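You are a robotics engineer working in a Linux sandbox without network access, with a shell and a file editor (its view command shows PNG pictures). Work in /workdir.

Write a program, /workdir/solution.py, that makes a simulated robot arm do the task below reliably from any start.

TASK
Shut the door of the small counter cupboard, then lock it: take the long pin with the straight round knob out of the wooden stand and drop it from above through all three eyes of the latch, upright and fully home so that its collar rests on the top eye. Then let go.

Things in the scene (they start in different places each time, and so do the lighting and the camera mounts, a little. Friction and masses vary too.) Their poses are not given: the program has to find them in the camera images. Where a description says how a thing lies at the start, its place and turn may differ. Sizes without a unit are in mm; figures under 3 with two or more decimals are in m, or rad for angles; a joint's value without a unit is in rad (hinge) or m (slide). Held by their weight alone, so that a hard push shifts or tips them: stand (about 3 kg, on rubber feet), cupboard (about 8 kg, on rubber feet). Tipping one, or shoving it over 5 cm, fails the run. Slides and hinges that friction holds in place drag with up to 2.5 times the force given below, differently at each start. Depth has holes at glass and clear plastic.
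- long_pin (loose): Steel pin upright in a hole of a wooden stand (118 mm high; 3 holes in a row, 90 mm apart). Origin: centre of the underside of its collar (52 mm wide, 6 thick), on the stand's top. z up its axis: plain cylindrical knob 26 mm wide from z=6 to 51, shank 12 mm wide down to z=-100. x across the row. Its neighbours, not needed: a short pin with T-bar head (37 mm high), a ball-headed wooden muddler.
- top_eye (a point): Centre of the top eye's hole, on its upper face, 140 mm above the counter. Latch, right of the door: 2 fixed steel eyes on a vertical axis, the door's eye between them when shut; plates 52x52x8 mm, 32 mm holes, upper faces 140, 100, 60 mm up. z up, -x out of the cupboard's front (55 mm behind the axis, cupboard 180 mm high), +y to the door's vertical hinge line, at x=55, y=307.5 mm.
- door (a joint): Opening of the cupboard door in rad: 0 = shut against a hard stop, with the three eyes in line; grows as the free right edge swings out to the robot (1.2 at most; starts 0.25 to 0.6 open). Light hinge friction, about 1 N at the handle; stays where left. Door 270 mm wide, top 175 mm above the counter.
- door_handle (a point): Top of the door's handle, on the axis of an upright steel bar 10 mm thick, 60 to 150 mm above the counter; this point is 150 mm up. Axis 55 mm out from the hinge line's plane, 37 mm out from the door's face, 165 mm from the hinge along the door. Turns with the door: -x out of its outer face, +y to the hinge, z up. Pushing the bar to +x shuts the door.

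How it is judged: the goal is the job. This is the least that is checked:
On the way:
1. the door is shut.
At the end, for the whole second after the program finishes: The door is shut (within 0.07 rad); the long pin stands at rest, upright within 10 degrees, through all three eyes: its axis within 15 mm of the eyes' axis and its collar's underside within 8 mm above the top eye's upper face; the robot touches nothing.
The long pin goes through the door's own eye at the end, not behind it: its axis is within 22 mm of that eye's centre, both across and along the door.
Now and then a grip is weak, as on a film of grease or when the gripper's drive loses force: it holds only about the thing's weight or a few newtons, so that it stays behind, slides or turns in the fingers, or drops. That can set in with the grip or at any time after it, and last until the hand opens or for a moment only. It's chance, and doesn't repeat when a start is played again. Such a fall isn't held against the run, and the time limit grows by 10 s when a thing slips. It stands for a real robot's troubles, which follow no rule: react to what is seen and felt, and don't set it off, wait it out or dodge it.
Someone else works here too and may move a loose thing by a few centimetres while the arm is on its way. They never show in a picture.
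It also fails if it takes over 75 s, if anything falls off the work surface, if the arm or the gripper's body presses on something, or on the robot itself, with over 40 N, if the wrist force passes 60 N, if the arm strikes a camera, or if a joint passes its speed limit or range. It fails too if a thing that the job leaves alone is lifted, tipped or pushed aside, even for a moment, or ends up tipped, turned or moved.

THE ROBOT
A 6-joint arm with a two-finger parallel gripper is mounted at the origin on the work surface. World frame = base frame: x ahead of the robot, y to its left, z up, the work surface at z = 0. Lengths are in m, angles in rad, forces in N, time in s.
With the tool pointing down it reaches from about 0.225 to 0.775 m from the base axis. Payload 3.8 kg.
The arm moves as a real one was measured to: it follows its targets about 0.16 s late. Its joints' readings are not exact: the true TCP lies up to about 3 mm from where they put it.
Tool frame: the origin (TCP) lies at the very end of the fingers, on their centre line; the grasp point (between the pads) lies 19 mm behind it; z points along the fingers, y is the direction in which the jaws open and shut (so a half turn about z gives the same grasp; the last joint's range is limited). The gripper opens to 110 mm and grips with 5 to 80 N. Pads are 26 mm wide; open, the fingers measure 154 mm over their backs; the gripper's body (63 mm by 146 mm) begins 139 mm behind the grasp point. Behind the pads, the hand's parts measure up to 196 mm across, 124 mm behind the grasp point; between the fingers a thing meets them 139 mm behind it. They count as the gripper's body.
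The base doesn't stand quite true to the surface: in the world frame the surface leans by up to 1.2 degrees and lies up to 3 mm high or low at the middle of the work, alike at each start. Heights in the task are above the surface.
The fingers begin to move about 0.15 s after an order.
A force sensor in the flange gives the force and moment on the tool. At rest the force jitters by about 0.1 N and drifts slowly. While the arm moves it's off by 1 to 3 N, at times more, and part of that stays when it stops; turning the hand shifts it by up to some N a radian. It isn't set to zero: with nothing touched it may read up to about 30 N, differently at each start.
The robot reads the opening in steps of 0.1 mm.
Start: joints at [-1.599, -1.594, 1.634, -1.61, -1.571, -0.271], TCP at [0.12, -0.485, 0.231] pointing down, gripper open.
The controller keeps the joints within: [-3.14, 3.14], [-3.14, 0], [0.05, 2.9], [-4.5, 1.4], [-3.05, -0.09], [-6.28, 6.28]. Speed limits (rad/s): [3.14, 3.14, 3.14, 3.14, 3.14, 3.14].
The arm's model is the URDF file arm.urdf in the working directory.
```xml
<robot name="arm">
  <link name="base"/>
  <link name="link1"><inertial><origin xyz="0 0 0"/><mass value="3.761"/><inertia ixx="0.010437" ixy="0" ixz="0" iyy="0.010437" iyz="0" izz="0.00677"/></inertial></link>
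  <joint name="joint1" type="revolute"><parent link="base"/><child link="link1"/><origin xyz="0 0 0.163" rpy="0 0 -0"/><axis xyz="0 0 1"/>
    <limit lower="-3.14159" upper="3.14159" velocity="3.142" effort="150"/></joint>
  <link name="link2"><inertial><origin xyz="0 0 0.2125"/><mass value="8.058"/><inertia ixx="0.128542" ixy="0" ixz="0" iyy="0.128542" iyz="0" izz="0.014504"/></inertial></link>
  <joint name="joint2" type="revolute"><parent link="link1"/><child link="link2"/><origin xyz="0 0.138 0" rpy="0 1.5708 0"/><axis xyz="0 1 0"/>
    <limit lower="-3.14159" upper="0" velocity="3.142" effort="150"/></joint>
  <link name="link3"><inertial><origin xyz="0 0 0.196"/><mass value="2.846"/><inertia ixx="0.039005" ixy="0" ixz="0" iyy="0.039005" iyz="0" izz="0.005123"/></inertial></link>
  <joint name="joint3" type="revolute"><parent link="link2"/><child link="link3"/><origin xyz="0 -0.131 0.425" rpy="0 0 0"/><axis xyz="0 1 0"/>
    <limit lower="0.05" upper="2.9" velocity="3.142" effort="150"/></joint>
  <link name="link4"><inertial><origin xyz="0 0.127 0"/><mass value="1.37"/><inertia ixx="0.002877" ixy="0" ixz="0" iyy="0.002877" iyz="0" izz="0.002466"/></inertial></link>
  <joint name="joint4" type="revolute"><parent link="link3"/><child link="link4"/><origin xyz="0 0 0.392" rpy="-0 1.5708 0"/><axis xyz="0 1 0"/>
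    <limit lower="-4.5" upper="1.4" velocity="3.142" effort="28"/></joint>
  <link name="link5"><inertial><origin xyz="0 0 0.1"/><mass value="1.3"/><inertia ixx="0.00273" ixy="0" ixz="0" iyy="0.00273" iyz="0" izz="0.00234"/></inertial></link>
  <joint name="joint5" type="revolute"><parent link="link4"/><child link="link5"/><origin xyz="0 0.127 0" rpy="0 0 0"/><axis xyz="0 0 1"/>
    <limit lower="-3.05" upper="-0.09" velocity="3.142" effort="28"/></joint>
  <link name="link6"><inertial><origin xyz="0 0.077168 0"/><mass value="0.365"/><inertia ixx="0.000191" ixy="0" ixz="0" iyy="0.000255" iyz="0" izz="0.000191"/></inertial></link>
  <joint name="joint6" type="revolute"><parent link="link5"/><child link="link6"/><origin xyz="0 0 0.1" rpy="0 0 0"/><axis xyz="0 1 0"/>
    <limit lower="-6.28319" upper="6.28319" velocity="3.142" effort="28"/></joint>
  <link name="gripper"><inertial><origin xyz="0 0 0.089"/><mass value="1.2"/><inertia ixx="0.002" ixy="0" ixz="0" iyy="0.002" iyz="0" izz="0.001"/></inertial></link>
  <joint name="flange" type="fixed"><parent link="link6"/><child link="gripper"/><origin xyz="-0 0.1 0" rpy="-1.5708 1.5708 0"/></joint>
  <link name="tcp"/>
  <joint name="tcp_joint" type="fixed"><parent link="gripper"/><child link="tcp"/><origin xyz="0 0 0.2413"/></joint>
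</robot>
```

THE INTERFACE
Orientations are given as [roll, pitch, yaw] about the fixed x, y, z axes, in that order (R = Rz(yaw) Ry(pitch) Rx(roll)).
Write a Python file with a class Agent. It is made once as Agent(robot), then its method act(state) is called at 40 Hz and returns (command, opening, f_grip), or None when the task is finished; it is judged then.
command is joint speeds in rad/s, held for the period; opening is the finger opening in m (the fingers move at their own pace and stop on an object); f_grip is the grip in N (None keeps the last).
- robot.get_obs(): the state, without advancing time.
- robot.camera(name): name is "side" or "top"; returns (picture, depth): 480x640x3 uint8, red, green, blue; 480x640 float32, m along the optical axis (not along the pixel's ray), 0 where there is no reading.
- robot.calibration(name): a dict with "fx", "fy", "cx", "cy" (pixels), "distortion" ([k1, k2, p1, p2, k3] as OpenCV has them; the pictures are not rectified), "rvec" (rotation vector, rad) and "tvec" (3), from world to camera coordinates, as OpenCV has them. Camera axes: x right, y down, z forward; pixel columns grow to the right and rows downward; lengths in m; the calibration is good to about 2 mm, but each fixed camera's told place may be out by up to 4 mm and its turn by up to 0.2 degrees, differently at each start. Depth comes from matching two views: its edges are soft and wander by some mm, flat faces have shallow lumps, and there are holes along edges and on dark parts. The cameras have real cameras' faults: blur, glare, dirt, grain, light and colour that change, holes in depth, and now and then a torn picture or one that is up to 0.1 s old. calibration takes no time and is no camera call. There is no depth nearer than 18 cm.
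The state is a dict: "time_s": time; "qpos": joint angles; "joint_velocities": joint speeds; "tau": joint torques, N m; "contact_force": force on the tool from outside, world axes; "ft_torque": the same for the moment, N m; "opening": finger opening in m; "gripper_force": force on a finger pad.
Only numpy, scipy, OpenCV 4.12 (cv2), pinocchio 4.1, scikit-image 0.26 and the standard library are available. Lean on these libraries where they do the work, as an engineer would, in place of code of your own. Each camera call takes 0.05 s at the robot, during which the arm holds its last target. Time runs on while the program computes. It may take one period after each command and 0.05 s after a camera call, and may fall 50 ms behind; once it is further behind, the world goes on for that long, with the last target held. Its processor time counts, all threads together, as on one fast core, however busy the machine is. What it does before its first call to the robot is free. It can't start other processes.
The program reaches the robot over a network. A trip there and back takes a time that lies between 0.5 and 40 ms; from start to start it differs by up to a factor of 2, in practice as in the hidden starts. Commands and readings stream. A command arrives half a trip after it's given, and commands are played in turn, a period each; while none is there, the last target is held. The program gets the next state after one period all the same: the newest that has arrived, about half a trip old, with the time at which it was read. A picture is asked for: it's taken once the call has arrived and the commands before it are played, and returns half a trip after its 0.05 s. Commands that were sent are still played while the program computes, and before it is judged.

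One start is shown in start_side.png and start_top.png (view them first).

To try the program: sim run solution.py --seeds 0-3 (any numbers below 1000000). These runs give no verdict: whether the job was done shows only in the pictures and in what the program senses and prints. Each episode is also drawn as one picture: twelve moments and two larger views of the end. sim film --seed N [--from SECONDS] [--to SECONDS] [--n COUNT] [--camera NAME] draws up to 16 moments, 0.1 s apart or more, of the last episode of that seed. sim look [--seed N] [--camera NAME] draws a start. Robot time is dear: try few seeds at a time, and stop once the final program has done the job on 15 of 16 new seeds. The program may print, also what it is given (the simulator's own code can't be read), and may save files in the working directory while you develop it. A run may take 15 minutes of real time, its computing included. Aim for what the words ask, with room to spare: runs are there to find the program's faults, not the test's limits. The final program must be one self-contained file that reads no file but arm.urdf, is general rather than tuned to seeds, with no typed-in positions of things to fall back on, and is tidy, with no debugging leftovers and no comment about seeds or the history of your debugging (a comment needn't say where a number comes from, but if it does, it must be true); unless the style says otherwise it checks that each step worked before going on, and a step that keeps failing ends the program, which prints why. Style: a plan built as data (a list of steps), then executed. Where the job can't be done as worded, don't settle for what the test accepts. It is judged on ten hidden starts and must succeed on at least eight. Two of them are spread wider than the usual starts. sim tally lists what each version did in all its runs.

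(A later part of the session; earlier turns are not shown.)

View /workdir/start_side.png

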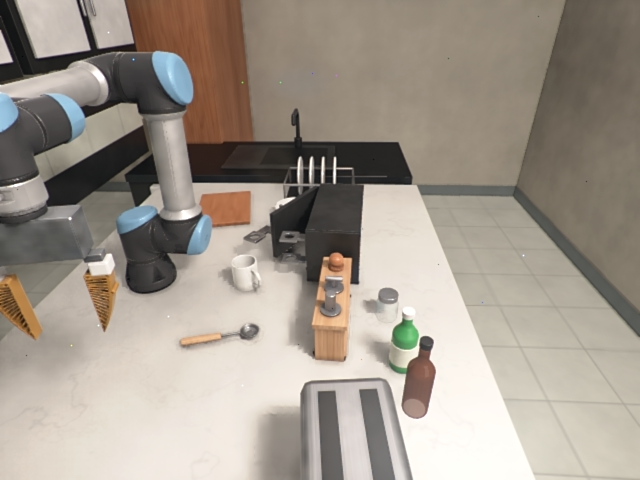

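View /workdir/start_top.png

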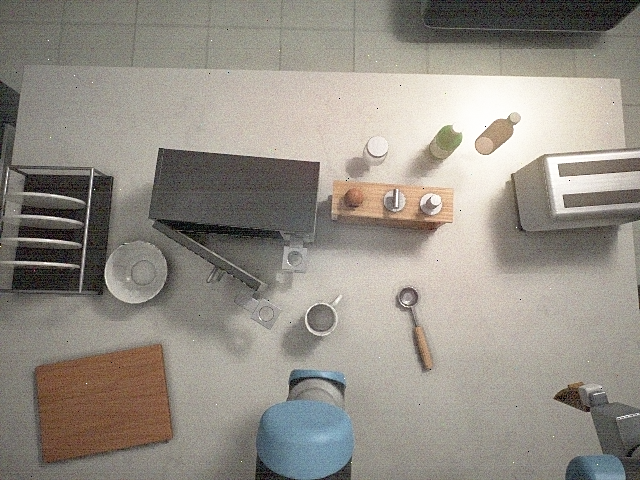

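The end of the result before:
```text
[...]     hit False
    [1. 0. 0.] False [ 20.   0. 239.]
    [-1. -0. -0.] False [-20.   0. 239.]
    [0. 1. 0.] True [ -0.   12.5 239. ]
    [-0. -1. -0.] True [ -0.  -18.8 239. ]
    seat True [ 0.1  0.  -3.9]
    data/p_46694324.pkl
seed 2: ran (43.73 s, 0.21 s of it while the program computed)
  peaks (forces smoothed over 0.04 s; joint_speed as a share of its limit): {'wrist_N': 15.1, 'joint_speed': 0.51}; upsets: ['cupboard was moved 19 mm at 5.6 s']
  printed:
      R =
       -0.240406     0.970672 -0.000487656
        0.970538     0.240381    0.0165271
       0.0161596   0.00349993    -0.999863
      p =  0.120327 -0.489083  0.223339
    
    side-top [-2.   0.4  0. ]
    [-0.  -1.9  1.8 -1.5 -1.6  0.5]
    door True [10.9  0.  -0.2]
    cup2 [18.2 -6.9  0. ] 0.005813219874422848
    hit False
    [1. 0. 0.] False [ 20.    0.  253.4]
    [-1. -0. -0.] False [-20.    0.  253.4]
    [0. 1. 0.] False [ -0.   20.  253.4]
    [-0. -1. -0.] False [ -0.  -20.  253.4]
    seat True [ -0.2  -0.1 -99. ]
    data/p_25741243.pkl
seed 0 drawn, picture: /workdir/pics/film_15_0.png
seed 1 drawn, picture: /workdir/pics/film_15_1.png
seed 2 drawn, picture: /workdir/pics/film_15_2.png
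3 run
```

View /workdir/pics/film_15_1.png

```bash
cd /workdir; mv data/p_30473480.pkl data/p0.pkl; mv data/p_46694324.pkl data/p1.pkl; mv data/p_25741243.pkl data/p2.pkl
cat > t2.py <<'E'
import pickle,numpy as np,cv2
np.set_printoptions(precision=1,suppress=True,linewidth=200)
log,_=pickle.load(open('data/p0.pkl','rb'));f0=np.array(log[0][8:11])
for i,l in enumerate(log):
    if i%{'close':4,'press':6,'probe':16,'seat':16,'lift':10}.get(l[0],24)==0: print(l[0],'%.2f'%l[1],np.array(l[2:5])*1e3,(np.array(l[5:8])-l[2:5])*1e3,l[8:11]-f0,round(l[11]*1e3,1),round(l[12],1))
log,_=pickle.load(open('data/p2.pkl','rb'));print([(l[0],round(l[1],2),np.array(l[2:5])*1e3) for l in log[::4] if 5<l[1]<6.5])
rows=[]
for i in (0,1):
    _,sh=pickle.load(open(f'data/p{i}.pkl','rb'))
    sh=[s for s in sh if s[0] in('hover','around','lift1','over','over2')]
    rows.append(np.hstack([s[2][1][1][110:350,210:400,::-1] for s in sh]))
    if i==0:rows.append(np.hstack([cv2.applyColorMap(np.nan_to_num((s[2][1][2][110:350,210:400]-.7)*320).clip(0,255).astype('u1'),20) for s in sh]))
    if i==1:rows.append(np.hstack([s[2][0][1][::2,100:480:2,::-1] for s in sh]))
cv2.imwrite('pics/o.png',cv2.resize(np.vstack(rows),None,fx=2,fy=2,interpolation=2))
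E
python3 t2.py
```

View /workdir/pics/o.png

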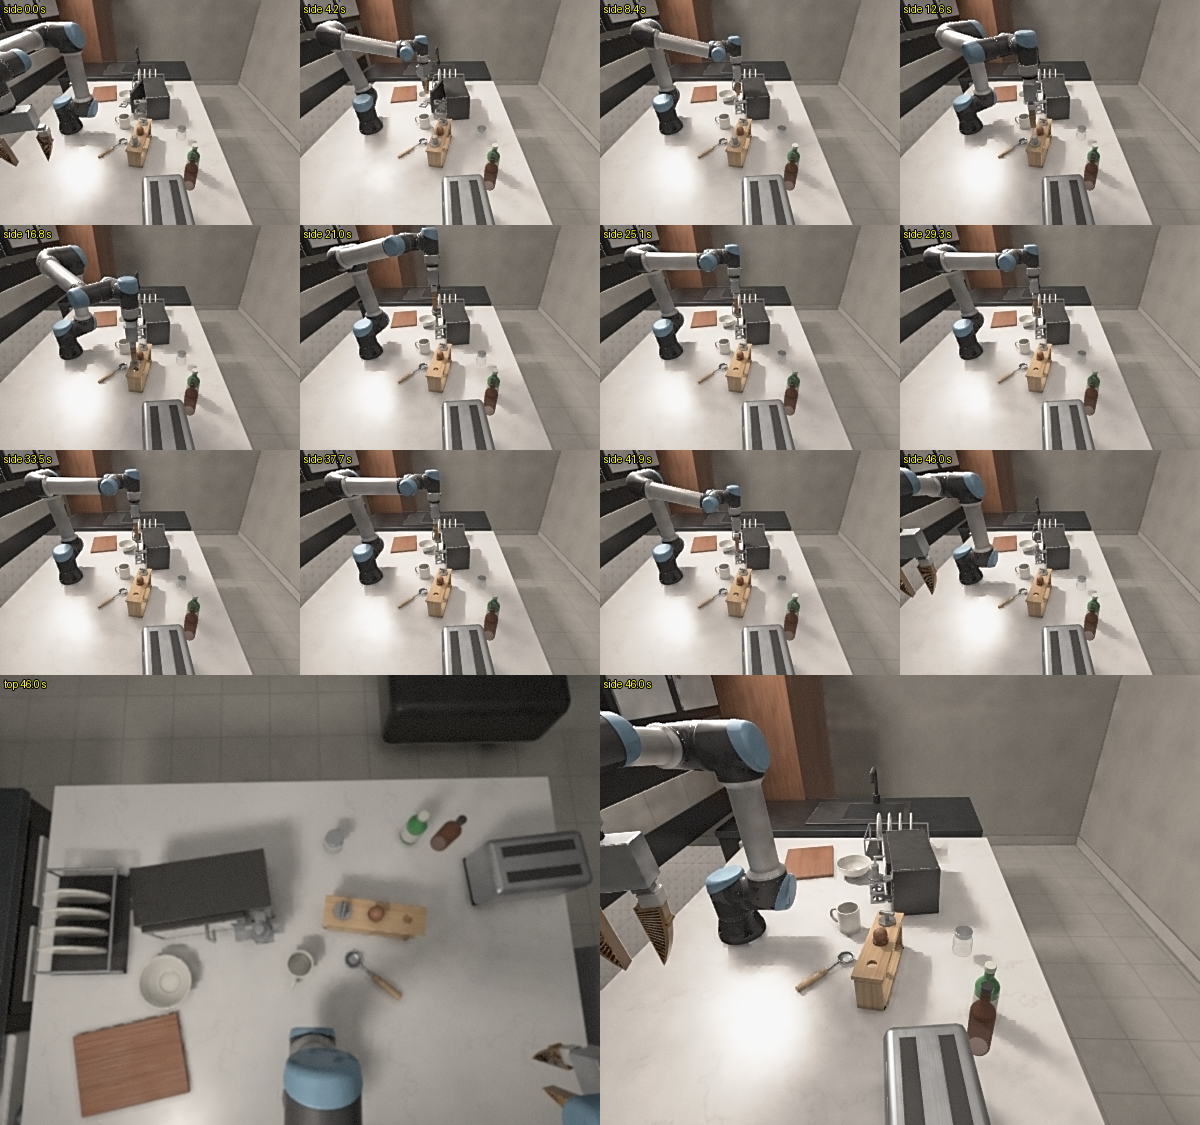

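```text
 0.00 [ 119.3 -488.7  222.6] [-0. -0.  0.] [0. 0. 0.] 110.5 0.0
swing 1.51 [ 119.2 -489.4  298.5] [ 0.1  0.7 14.1] [0.6 0.6 0.9] 0.5 0.0
swing 2.11 [ 289.2 -410.8  298.4] [106.1 103.1 -10.4] [-1.1 -0.9  0.1] 0.5 0.0
swing 2.71 [496.9  -5.2 265. ] [-21.3 140.8 -10.1] [-3.6  1.2 -2. ] 0.5 0.0
down 3.31 [452.5 197.5 245. ] [ -0.4   0.5 -21.5] [-6.6 -1.3  0. ] 0.5 0.0
down 3.91 [452.3 198.  161.5] [ -0.2  -0.  -20.2] [-6.2 -0.3 -1.3] 0.5 0.0
arc 4.51 [463. 189. 140.] [ 3.8 -4.   0. ] [-6.9 -1.  -0.2] 0.5 0.0
arc 5.11 [489.6 162.6 140. ] [11.9 -9.8  0. ] [-10.7  -0.5  -1.1] 0.5 0.6
arc 5.71 [529.  135.5 140. ] [13.7 -7.1  0. ] [-10.3  -3.1   0.2] 0.5 0.6
arc 6.31 [562.4 120.5 139.9] [ 0.7 -0.3  0.1] [-12.6  -3.7  -0.5] 0.5 0.5
press 6.46 [562.9 120.3 139.9] [ 0.2 -0.1  0.1] [-12.2  -3.7  -0.4] 0.5 0.5
press 6.61 [563.  120.3 140. ] [ 0.9 -0.2  0. ] [-12.3  -3.5  -0.6] 0.5 0.5
press 6.76 [563.6 120.2 140. ] [ 1.7 -0.3  0. ] [-12.8  -3.7  -0.3] 0.5 0.5
press 6.91 [564.8 119.9 140. ] [ 2.  -0.3  0. ] [-13.3  -3.9  -0.1] 0.5 0.6
press 7.06 [566.3 119.7 139.9] [ 2.  -0.3  0.1] [-13.2  -4.7  -0.5] 0.5 0.6
press 7.21 [567.7 119.5 139.9] [ 2.  -0.2  0.1] [-13.1  -4.2  -0.4] 0.5 0.6
press 7.36 [569.2 119.2 139.9] [ 2.  -0.2  0.1] [-12.6  -5.1  -0.7] 0.5 0.7
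press 7.51 [569.9 119.2 139.8] [ 0.3 -0.   0.2] [-24.   -4.2   5.1] 0.5 6.4
press 7.66 [569.7 119.2 139.8] [ 0.5 -0.1  0.2] [-18.   -4.1   1.2] 0.5 3.6
back 8.11 [561.3 120.5 140. ] [-8.1  1.2  0. ] [-10.8  -4.4  -0.2] 0.5 0.0
back 8.71 [553.9 121.7 210.8] [-0.7 -0.  44.3] [-11.   -5.8   0.7] 0.5 0.0
back 9.31 [559.3  30.7 265.7] [ -21.9 -146.7    9.3] [-9.7 -1.4 -1.7] 0.5 0.0
back 9.91 [ 346.8 -393.1  296. ] [-131.7  -71.2    9.9] [-3.7  0.3 -1.8] 0.5 0.0
back 10.51 [ 120.3 -488.6  312.5] [-1.  -0.1  0.1] [-0.4  0.7 -0.2] 0.5 0.0
back 11.65 [ 296.6 -435.   288. ] [123.7  90.7 -19.4] [-3.4 -2.9  2. ] 60.0 0.0
back 12.25 [ 536.5 -173.6  242.8] [ 2.6  5.7 -0.8] [-11.   -1.8  -0.4] 60.0 0.0
desc 13.26 [ 539.1 -167.9  228.8] [ -0.1   0.1 -14.8] [-11.7  -4.6  -0.6] 60.0 0.0
desc 13.86 [ 539.1 -167.9  181.2] [ -0.1   0.  -15.2] [-11.9  -4.2   0.4] 60.0 0.0
desc 14.46 [ 539.  -167.9  135.9] [ 0.1 -0.  -3.9] [-11.2  -5.   -1.1] 60.0 0.0
close 14.66 [ 539.  -167.9  132.3] [ 0.  -0.  -0.3] [-11.5  -4.7  -0.9] 60.0 0.0
close 15.16 [ 539.  -167.9  132. ] [-0.  0. -0.] [-11.2  -4.5  -0.8] 60.0 0.0
close 15.26 [ 539.  -167.9  132. ] [-0.  0. -0.] [-11.4  -4.6  -0.6] 55.2 0.0
close 15.36 [ 539.  -168.   132.1] [-0.   0.2 -0.1] [-9.3  0.8  0.7] 24.1 10.3
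close 15.46 [ 539.  -167.9  132. ] [-0. -0.  0.] [-11.   -4.8  -0.8] 24.1 10.0
close 15.56 [ 539.  -167.9  132. ] [-0. -0. -0.] [-11.4  -5.1  -1. ] 24.1 10.0
close 15.66 [ 539.  -167.9  132. ] [-0. -0.  0.] [-11.1  -4.9  -1.4] 24.1 10.0
close 15.76 [ 539.  -167.9  132. ] [-0. -0. -0.] [-11.   -4.8  -0.9] 23.4 30.0
close 15.86 [ 539.  -167.9  132. ] [-0. -0. -0.] [-11.3  -4.9  -1.1] 23.4 30.0
close 15.96 [ 539.  -167.9  132. ] [-0. -0. -0.] [-11.3  -4.9  -1.1] 23.4 30.0
lift 16.26 [ 538.8 -167.8  132.3] [ 0.2 -0.1  9.1] [-11.5  -4.8  -3.9] 23.4 30.0
lift 16.51 [ 538.9 -167.8  148.8] [ 0.2 -0.1 22.2] [-10.6  -3.7  -3.7] 23.4 30.0
lift 16.76 [ 539.  -167.9  178. ] [ 0. -0. 23.] [-11.5  -3.8  -4. ] 23.4 30.0
lift 17.01 [ 539.  -167.9  207.9] [ 0.  -0.  23.1] [-11.1  -5.8  -2.9] 23.4 30.0
lift 17.26 [ 539.1 -167.9  237.4] [-0.   0.  14.2] [-11.2  -5.   -3.3] 23.4 30.0
lift 17.51 [ 539.  -167.9  250.8] [ 0.  -0.   1.2] [-11.5  -5.9  -4.2] 23.4 30.0
lift 18.17 [ 538.9 -167.8  251.8] [ 0.2 -0.1  6.2] [-11.8  -4.5  -5.1] 23.4 30.0
lift 18.42 [ 538.9 -167.8  266.4] [ 0.2 -0.1 26.2] [-12.2  -4.5  -3.4] 23.4 30.0
lift 18.67 [ 539.1 -167.9  300.9] [-0.1  0.1 19.8] [-11.5  -4.7  -4.2] 23.4 30.0
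lift 18.92 [ 539.1 -167.9  320.2] [-0.   0.   1.8] [-10.3  -4.9  -3. ] 23.4 30.0
carry 19.87 [ 538.8 -137.7  321.2] [-0.7 44.6 -0.3] [-12.3  -6.8  -4.6] 23.4 30.0
carry 20.47 [537.3   8.  319.2] [-0.7 28.9 -0.2] [-11.1  -3.9  -3.1] 23.4 30.0
carry 21.48 [536.5  37.7 317.2] [  0.1   0.  -10.9] [-11.6  -4.3  -2.6] 23.4 30.0
carry 22.07 [536.4  37.8 269.4] [ 0.2 -0.  -3.4] [-11.2  -4.7  -3.2] 23.4 30.0
ins 23.08 [536.5  37.8 263.7] [ 0.1 -0.  -4. ] [-11.3  -5.   -2.6] 23.4 30.0
ins 23.68 [536.5  37.8 249.2] [ 0.1 -0.  -4.5] [-12.8  -4.6  -2.3] 23.4 30.0
probe 24.28 [536.4  37.8 238.8] [ 0.1 -0.   0.2] [-10.3  -4.5  -3.1] 23.4 30.0
probe 24.68 [537.6  37.6 238.8] [ 2.2 -0.3  0.2] [-11.8  -3.9  -2.6] 23.4 30.0
probe 25.08 [542.2  36.9 238.7] [ 2.4 -0.4  0.3] [-11.5  -4.   -4.1] 23.4 30.0
probe 25.48 [546.9  36.2 238.7] [ 2.4 -0.4  0.3] [-11.4  -4.4  -2.8] 23.4 30.0
probe 25.88 [549.3  35.8 238.6] [-1.7  0.3  0.4] [-12.6  -4.3  -2.9] 23.4 30.0
probe 26.28 [541.4  37.  238.7] [-4.3  0.6  0.3] [-11.4  -4.   -3.9] 23.4 30.0
probe 26.68 [536.5  37.8 238.8] [ 0.1 -0.   0.2] [-11.6  -4.8  -3.5] 23.4 30.0
probe 27.08 [535.3  37.9 238.7] [-1.9  0.3  0.3] [-10.8  -4.9  -3.7] 23.4 30.0
probe 27.48 [530.7  38.6 238.7] [-2.1  0.3  0.3] [-11.   -4.3  -2.7] 23.4 30.0
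probe 27.88 [526.2  39.3 238.8] [-2.3  0.4  0.2] [-10.2  -4.3  -3.4] 23.4 30.0
probe 28.28 [521.6  39.9 238.9] [-2.5  0.4  0.1] [-9.  -4.7 -3.2] 23.4 30.0
probe 28.68 [523.   39.8 238.9] [ 4.8 -0.7  0.1] [-10.6  -3.8  -3.1] 23.4 30.0
probe 29.08 [533.6  38.2 238.7] [ 3.  -0.4  0.3] [-11.4  -4.6  -3. ] 23.4 30.0
probe 29.48 [536.4  37.8 238.7] [0.2 0.1 0.3] [-11.3  -4.6  -3.4] 23.4 30.0
probe 29.88 [536.7  39.7 238.7] [0.5 2.2 0.3] [-11.5  -4.1  -3.4] 23.4 30.0
probe 30.28 [537.4  44.4 238.7] [0.5 2.2 0.3] [-11.   -4.3  -2.9] 23.4 30.0
probe 30.68 [538.2  48.6 238.8] [ 0.  -0.2  0.2] [-11.6  -8.4  -2.4] 23.5 30.0
probe 31.08 [537.5  44.7 238.7] [-0.6 -5.2  0.3] [-11.3  -4.4  -3. ] 23.4 30.0
probe 31.48 [536.5  37.9 238.7] [ 0.1 -0.2  0.3] [-11.1  -4.1  -3.1] 23.4 30.0
probe 31.88 [536.4  37.2 238.7] [-0.1 -1.8  0.3] [-10.9  -4.1  -3.4] 23.4 30.0
probe 32.28 [535.7  32.9 238.7] [-0.2 -2.3  0.3] [-10.9  -4.   -3.1] 23.4 30.0
probe 32.68 [535.   28.2 238.8] [-0.2 -2.3  0.2] [-11.4  -4.8  -2.6] 23.4 30.0
probe 33.08 [534.6  25.  238.8] [0.2 0.6 0.2] [-10.3  -0.3  -2.2] 23.5 30.0
probe 33.48 [535.4  30.7 238.8] [0.9 5.3 0.2] [-11.5  -3.7  -3.3] 23.4 30.0
probe 33.88 [536.4  37.6 238.7] [0.2 0.1 0.3] [-11.4  -4.9  -2.8] 23.4 30.0
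seat 34.28 [536.5  37.7 237.6] [ 0.1 -0.  -3.6] [-11.3  -4.7  -2.5] 23.4 30.0
seat 34.68 [536.5  37.8 228.5] [ 0.1 -0.  -4.5] [-11.3  -4.1  -1.7] 23.4 30.0
seat 35.08 [536.5  37.8 218.5] [ 0.1 -0.  -4.5] [-10.6  -5.2  -3.3] 23.4 30.0
seat 35.48 [536.4  37.8 208.5] [ 0.1 -0.  -4.5] [-11.5  -5.1  -3.1] 23.4 30.0
seat 35.88 [536.4  37.8 198.5] [ 0.2 -0.  -4.5] [-11.9  -5.   -2.5] 23.4 30.0
seat 36.28 [536.4  37.8 188.5] [ 0.1 -0.  -4.5] [-11.4  -4.3  -3.6] 23.4 30.0
seat 36.68 [536.4  37.8 178.5] [ 0.1 -0.  -4.5] [-11.5  -4.5  -3.3] 23.4 30.0
seat 37.08 [536.4  37.8 168.5] [ 0.2 -0.  -4.5] [-11.4  -4.9  -2.7] 23.4 30.0
seat 37.48 [536.4  37.8 158.5] [ 0.2 -0.  -4.5] [-11.3  -5.2  -2.9] 23.4 30.0
seat 37.88 [537.   37.7 153. ] [-0.4  0.   0.3] [-11.1  -4.8   2.6] 23.4 30.0
open 38.08 [536.6  37.7 153.2] [0.  0.  0.2] [-11.5  -4.3  -1.7] 23.4 30.0
open 38.68 [536.5  37.7 153.5] [ 0.1 -0.   8.1] [-10.6  -4.6  -0.4] 60.0 0.0
open 39.28 [537.   37.7 240.2] [-0.4  0.1 29.9] [-11.3  -4.7  -0.7] 60.0 0.0
open 39.88 [531.9 -49.2 277.9] [ -37.9 -137.1    7.3] [-7.6 -1.7 -0.2] 60.0 0.0
open 40.48 [ 277.6 -430.6  302.6] [-120.3  -49.6    7.7] [-0.3 -3.1  0.7] 60.0 0.0
[('arc', 5.1, array([428.2,  71.1, 140. ])), ('arc', 5.2, array([435.1,  67. , 140. ])), ('arc', 5.3, array([442. ,  63.1, 140. ])), ('arc', 5.4, array([449.2,  59.5, 140. ])), ('arc', 5.5, array([456.4,  56.1, 140. ])), ('arc', 5.6, array([463.7,  53. , 140. ])), ('arc', 5.7, array([470.9,  50.2, 140. ])), ('arc', 5.8, array([476.2,  48.2, 140. ])), ('arc', 5.9, array([478.8,  47.3, 140. ])), ('arc', 6.0, array([479.6,  47. , 140. ])), ('press', 6.1, array([479.8,  47. , 140. ])), ('press', 6.2, array([479.9,  46.9, 140. ])), ('press', 6.3, array([480.1,  46.9, 140. ])), ('press', 6.4, array([480.6,  46.9, 140. ]))]
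```

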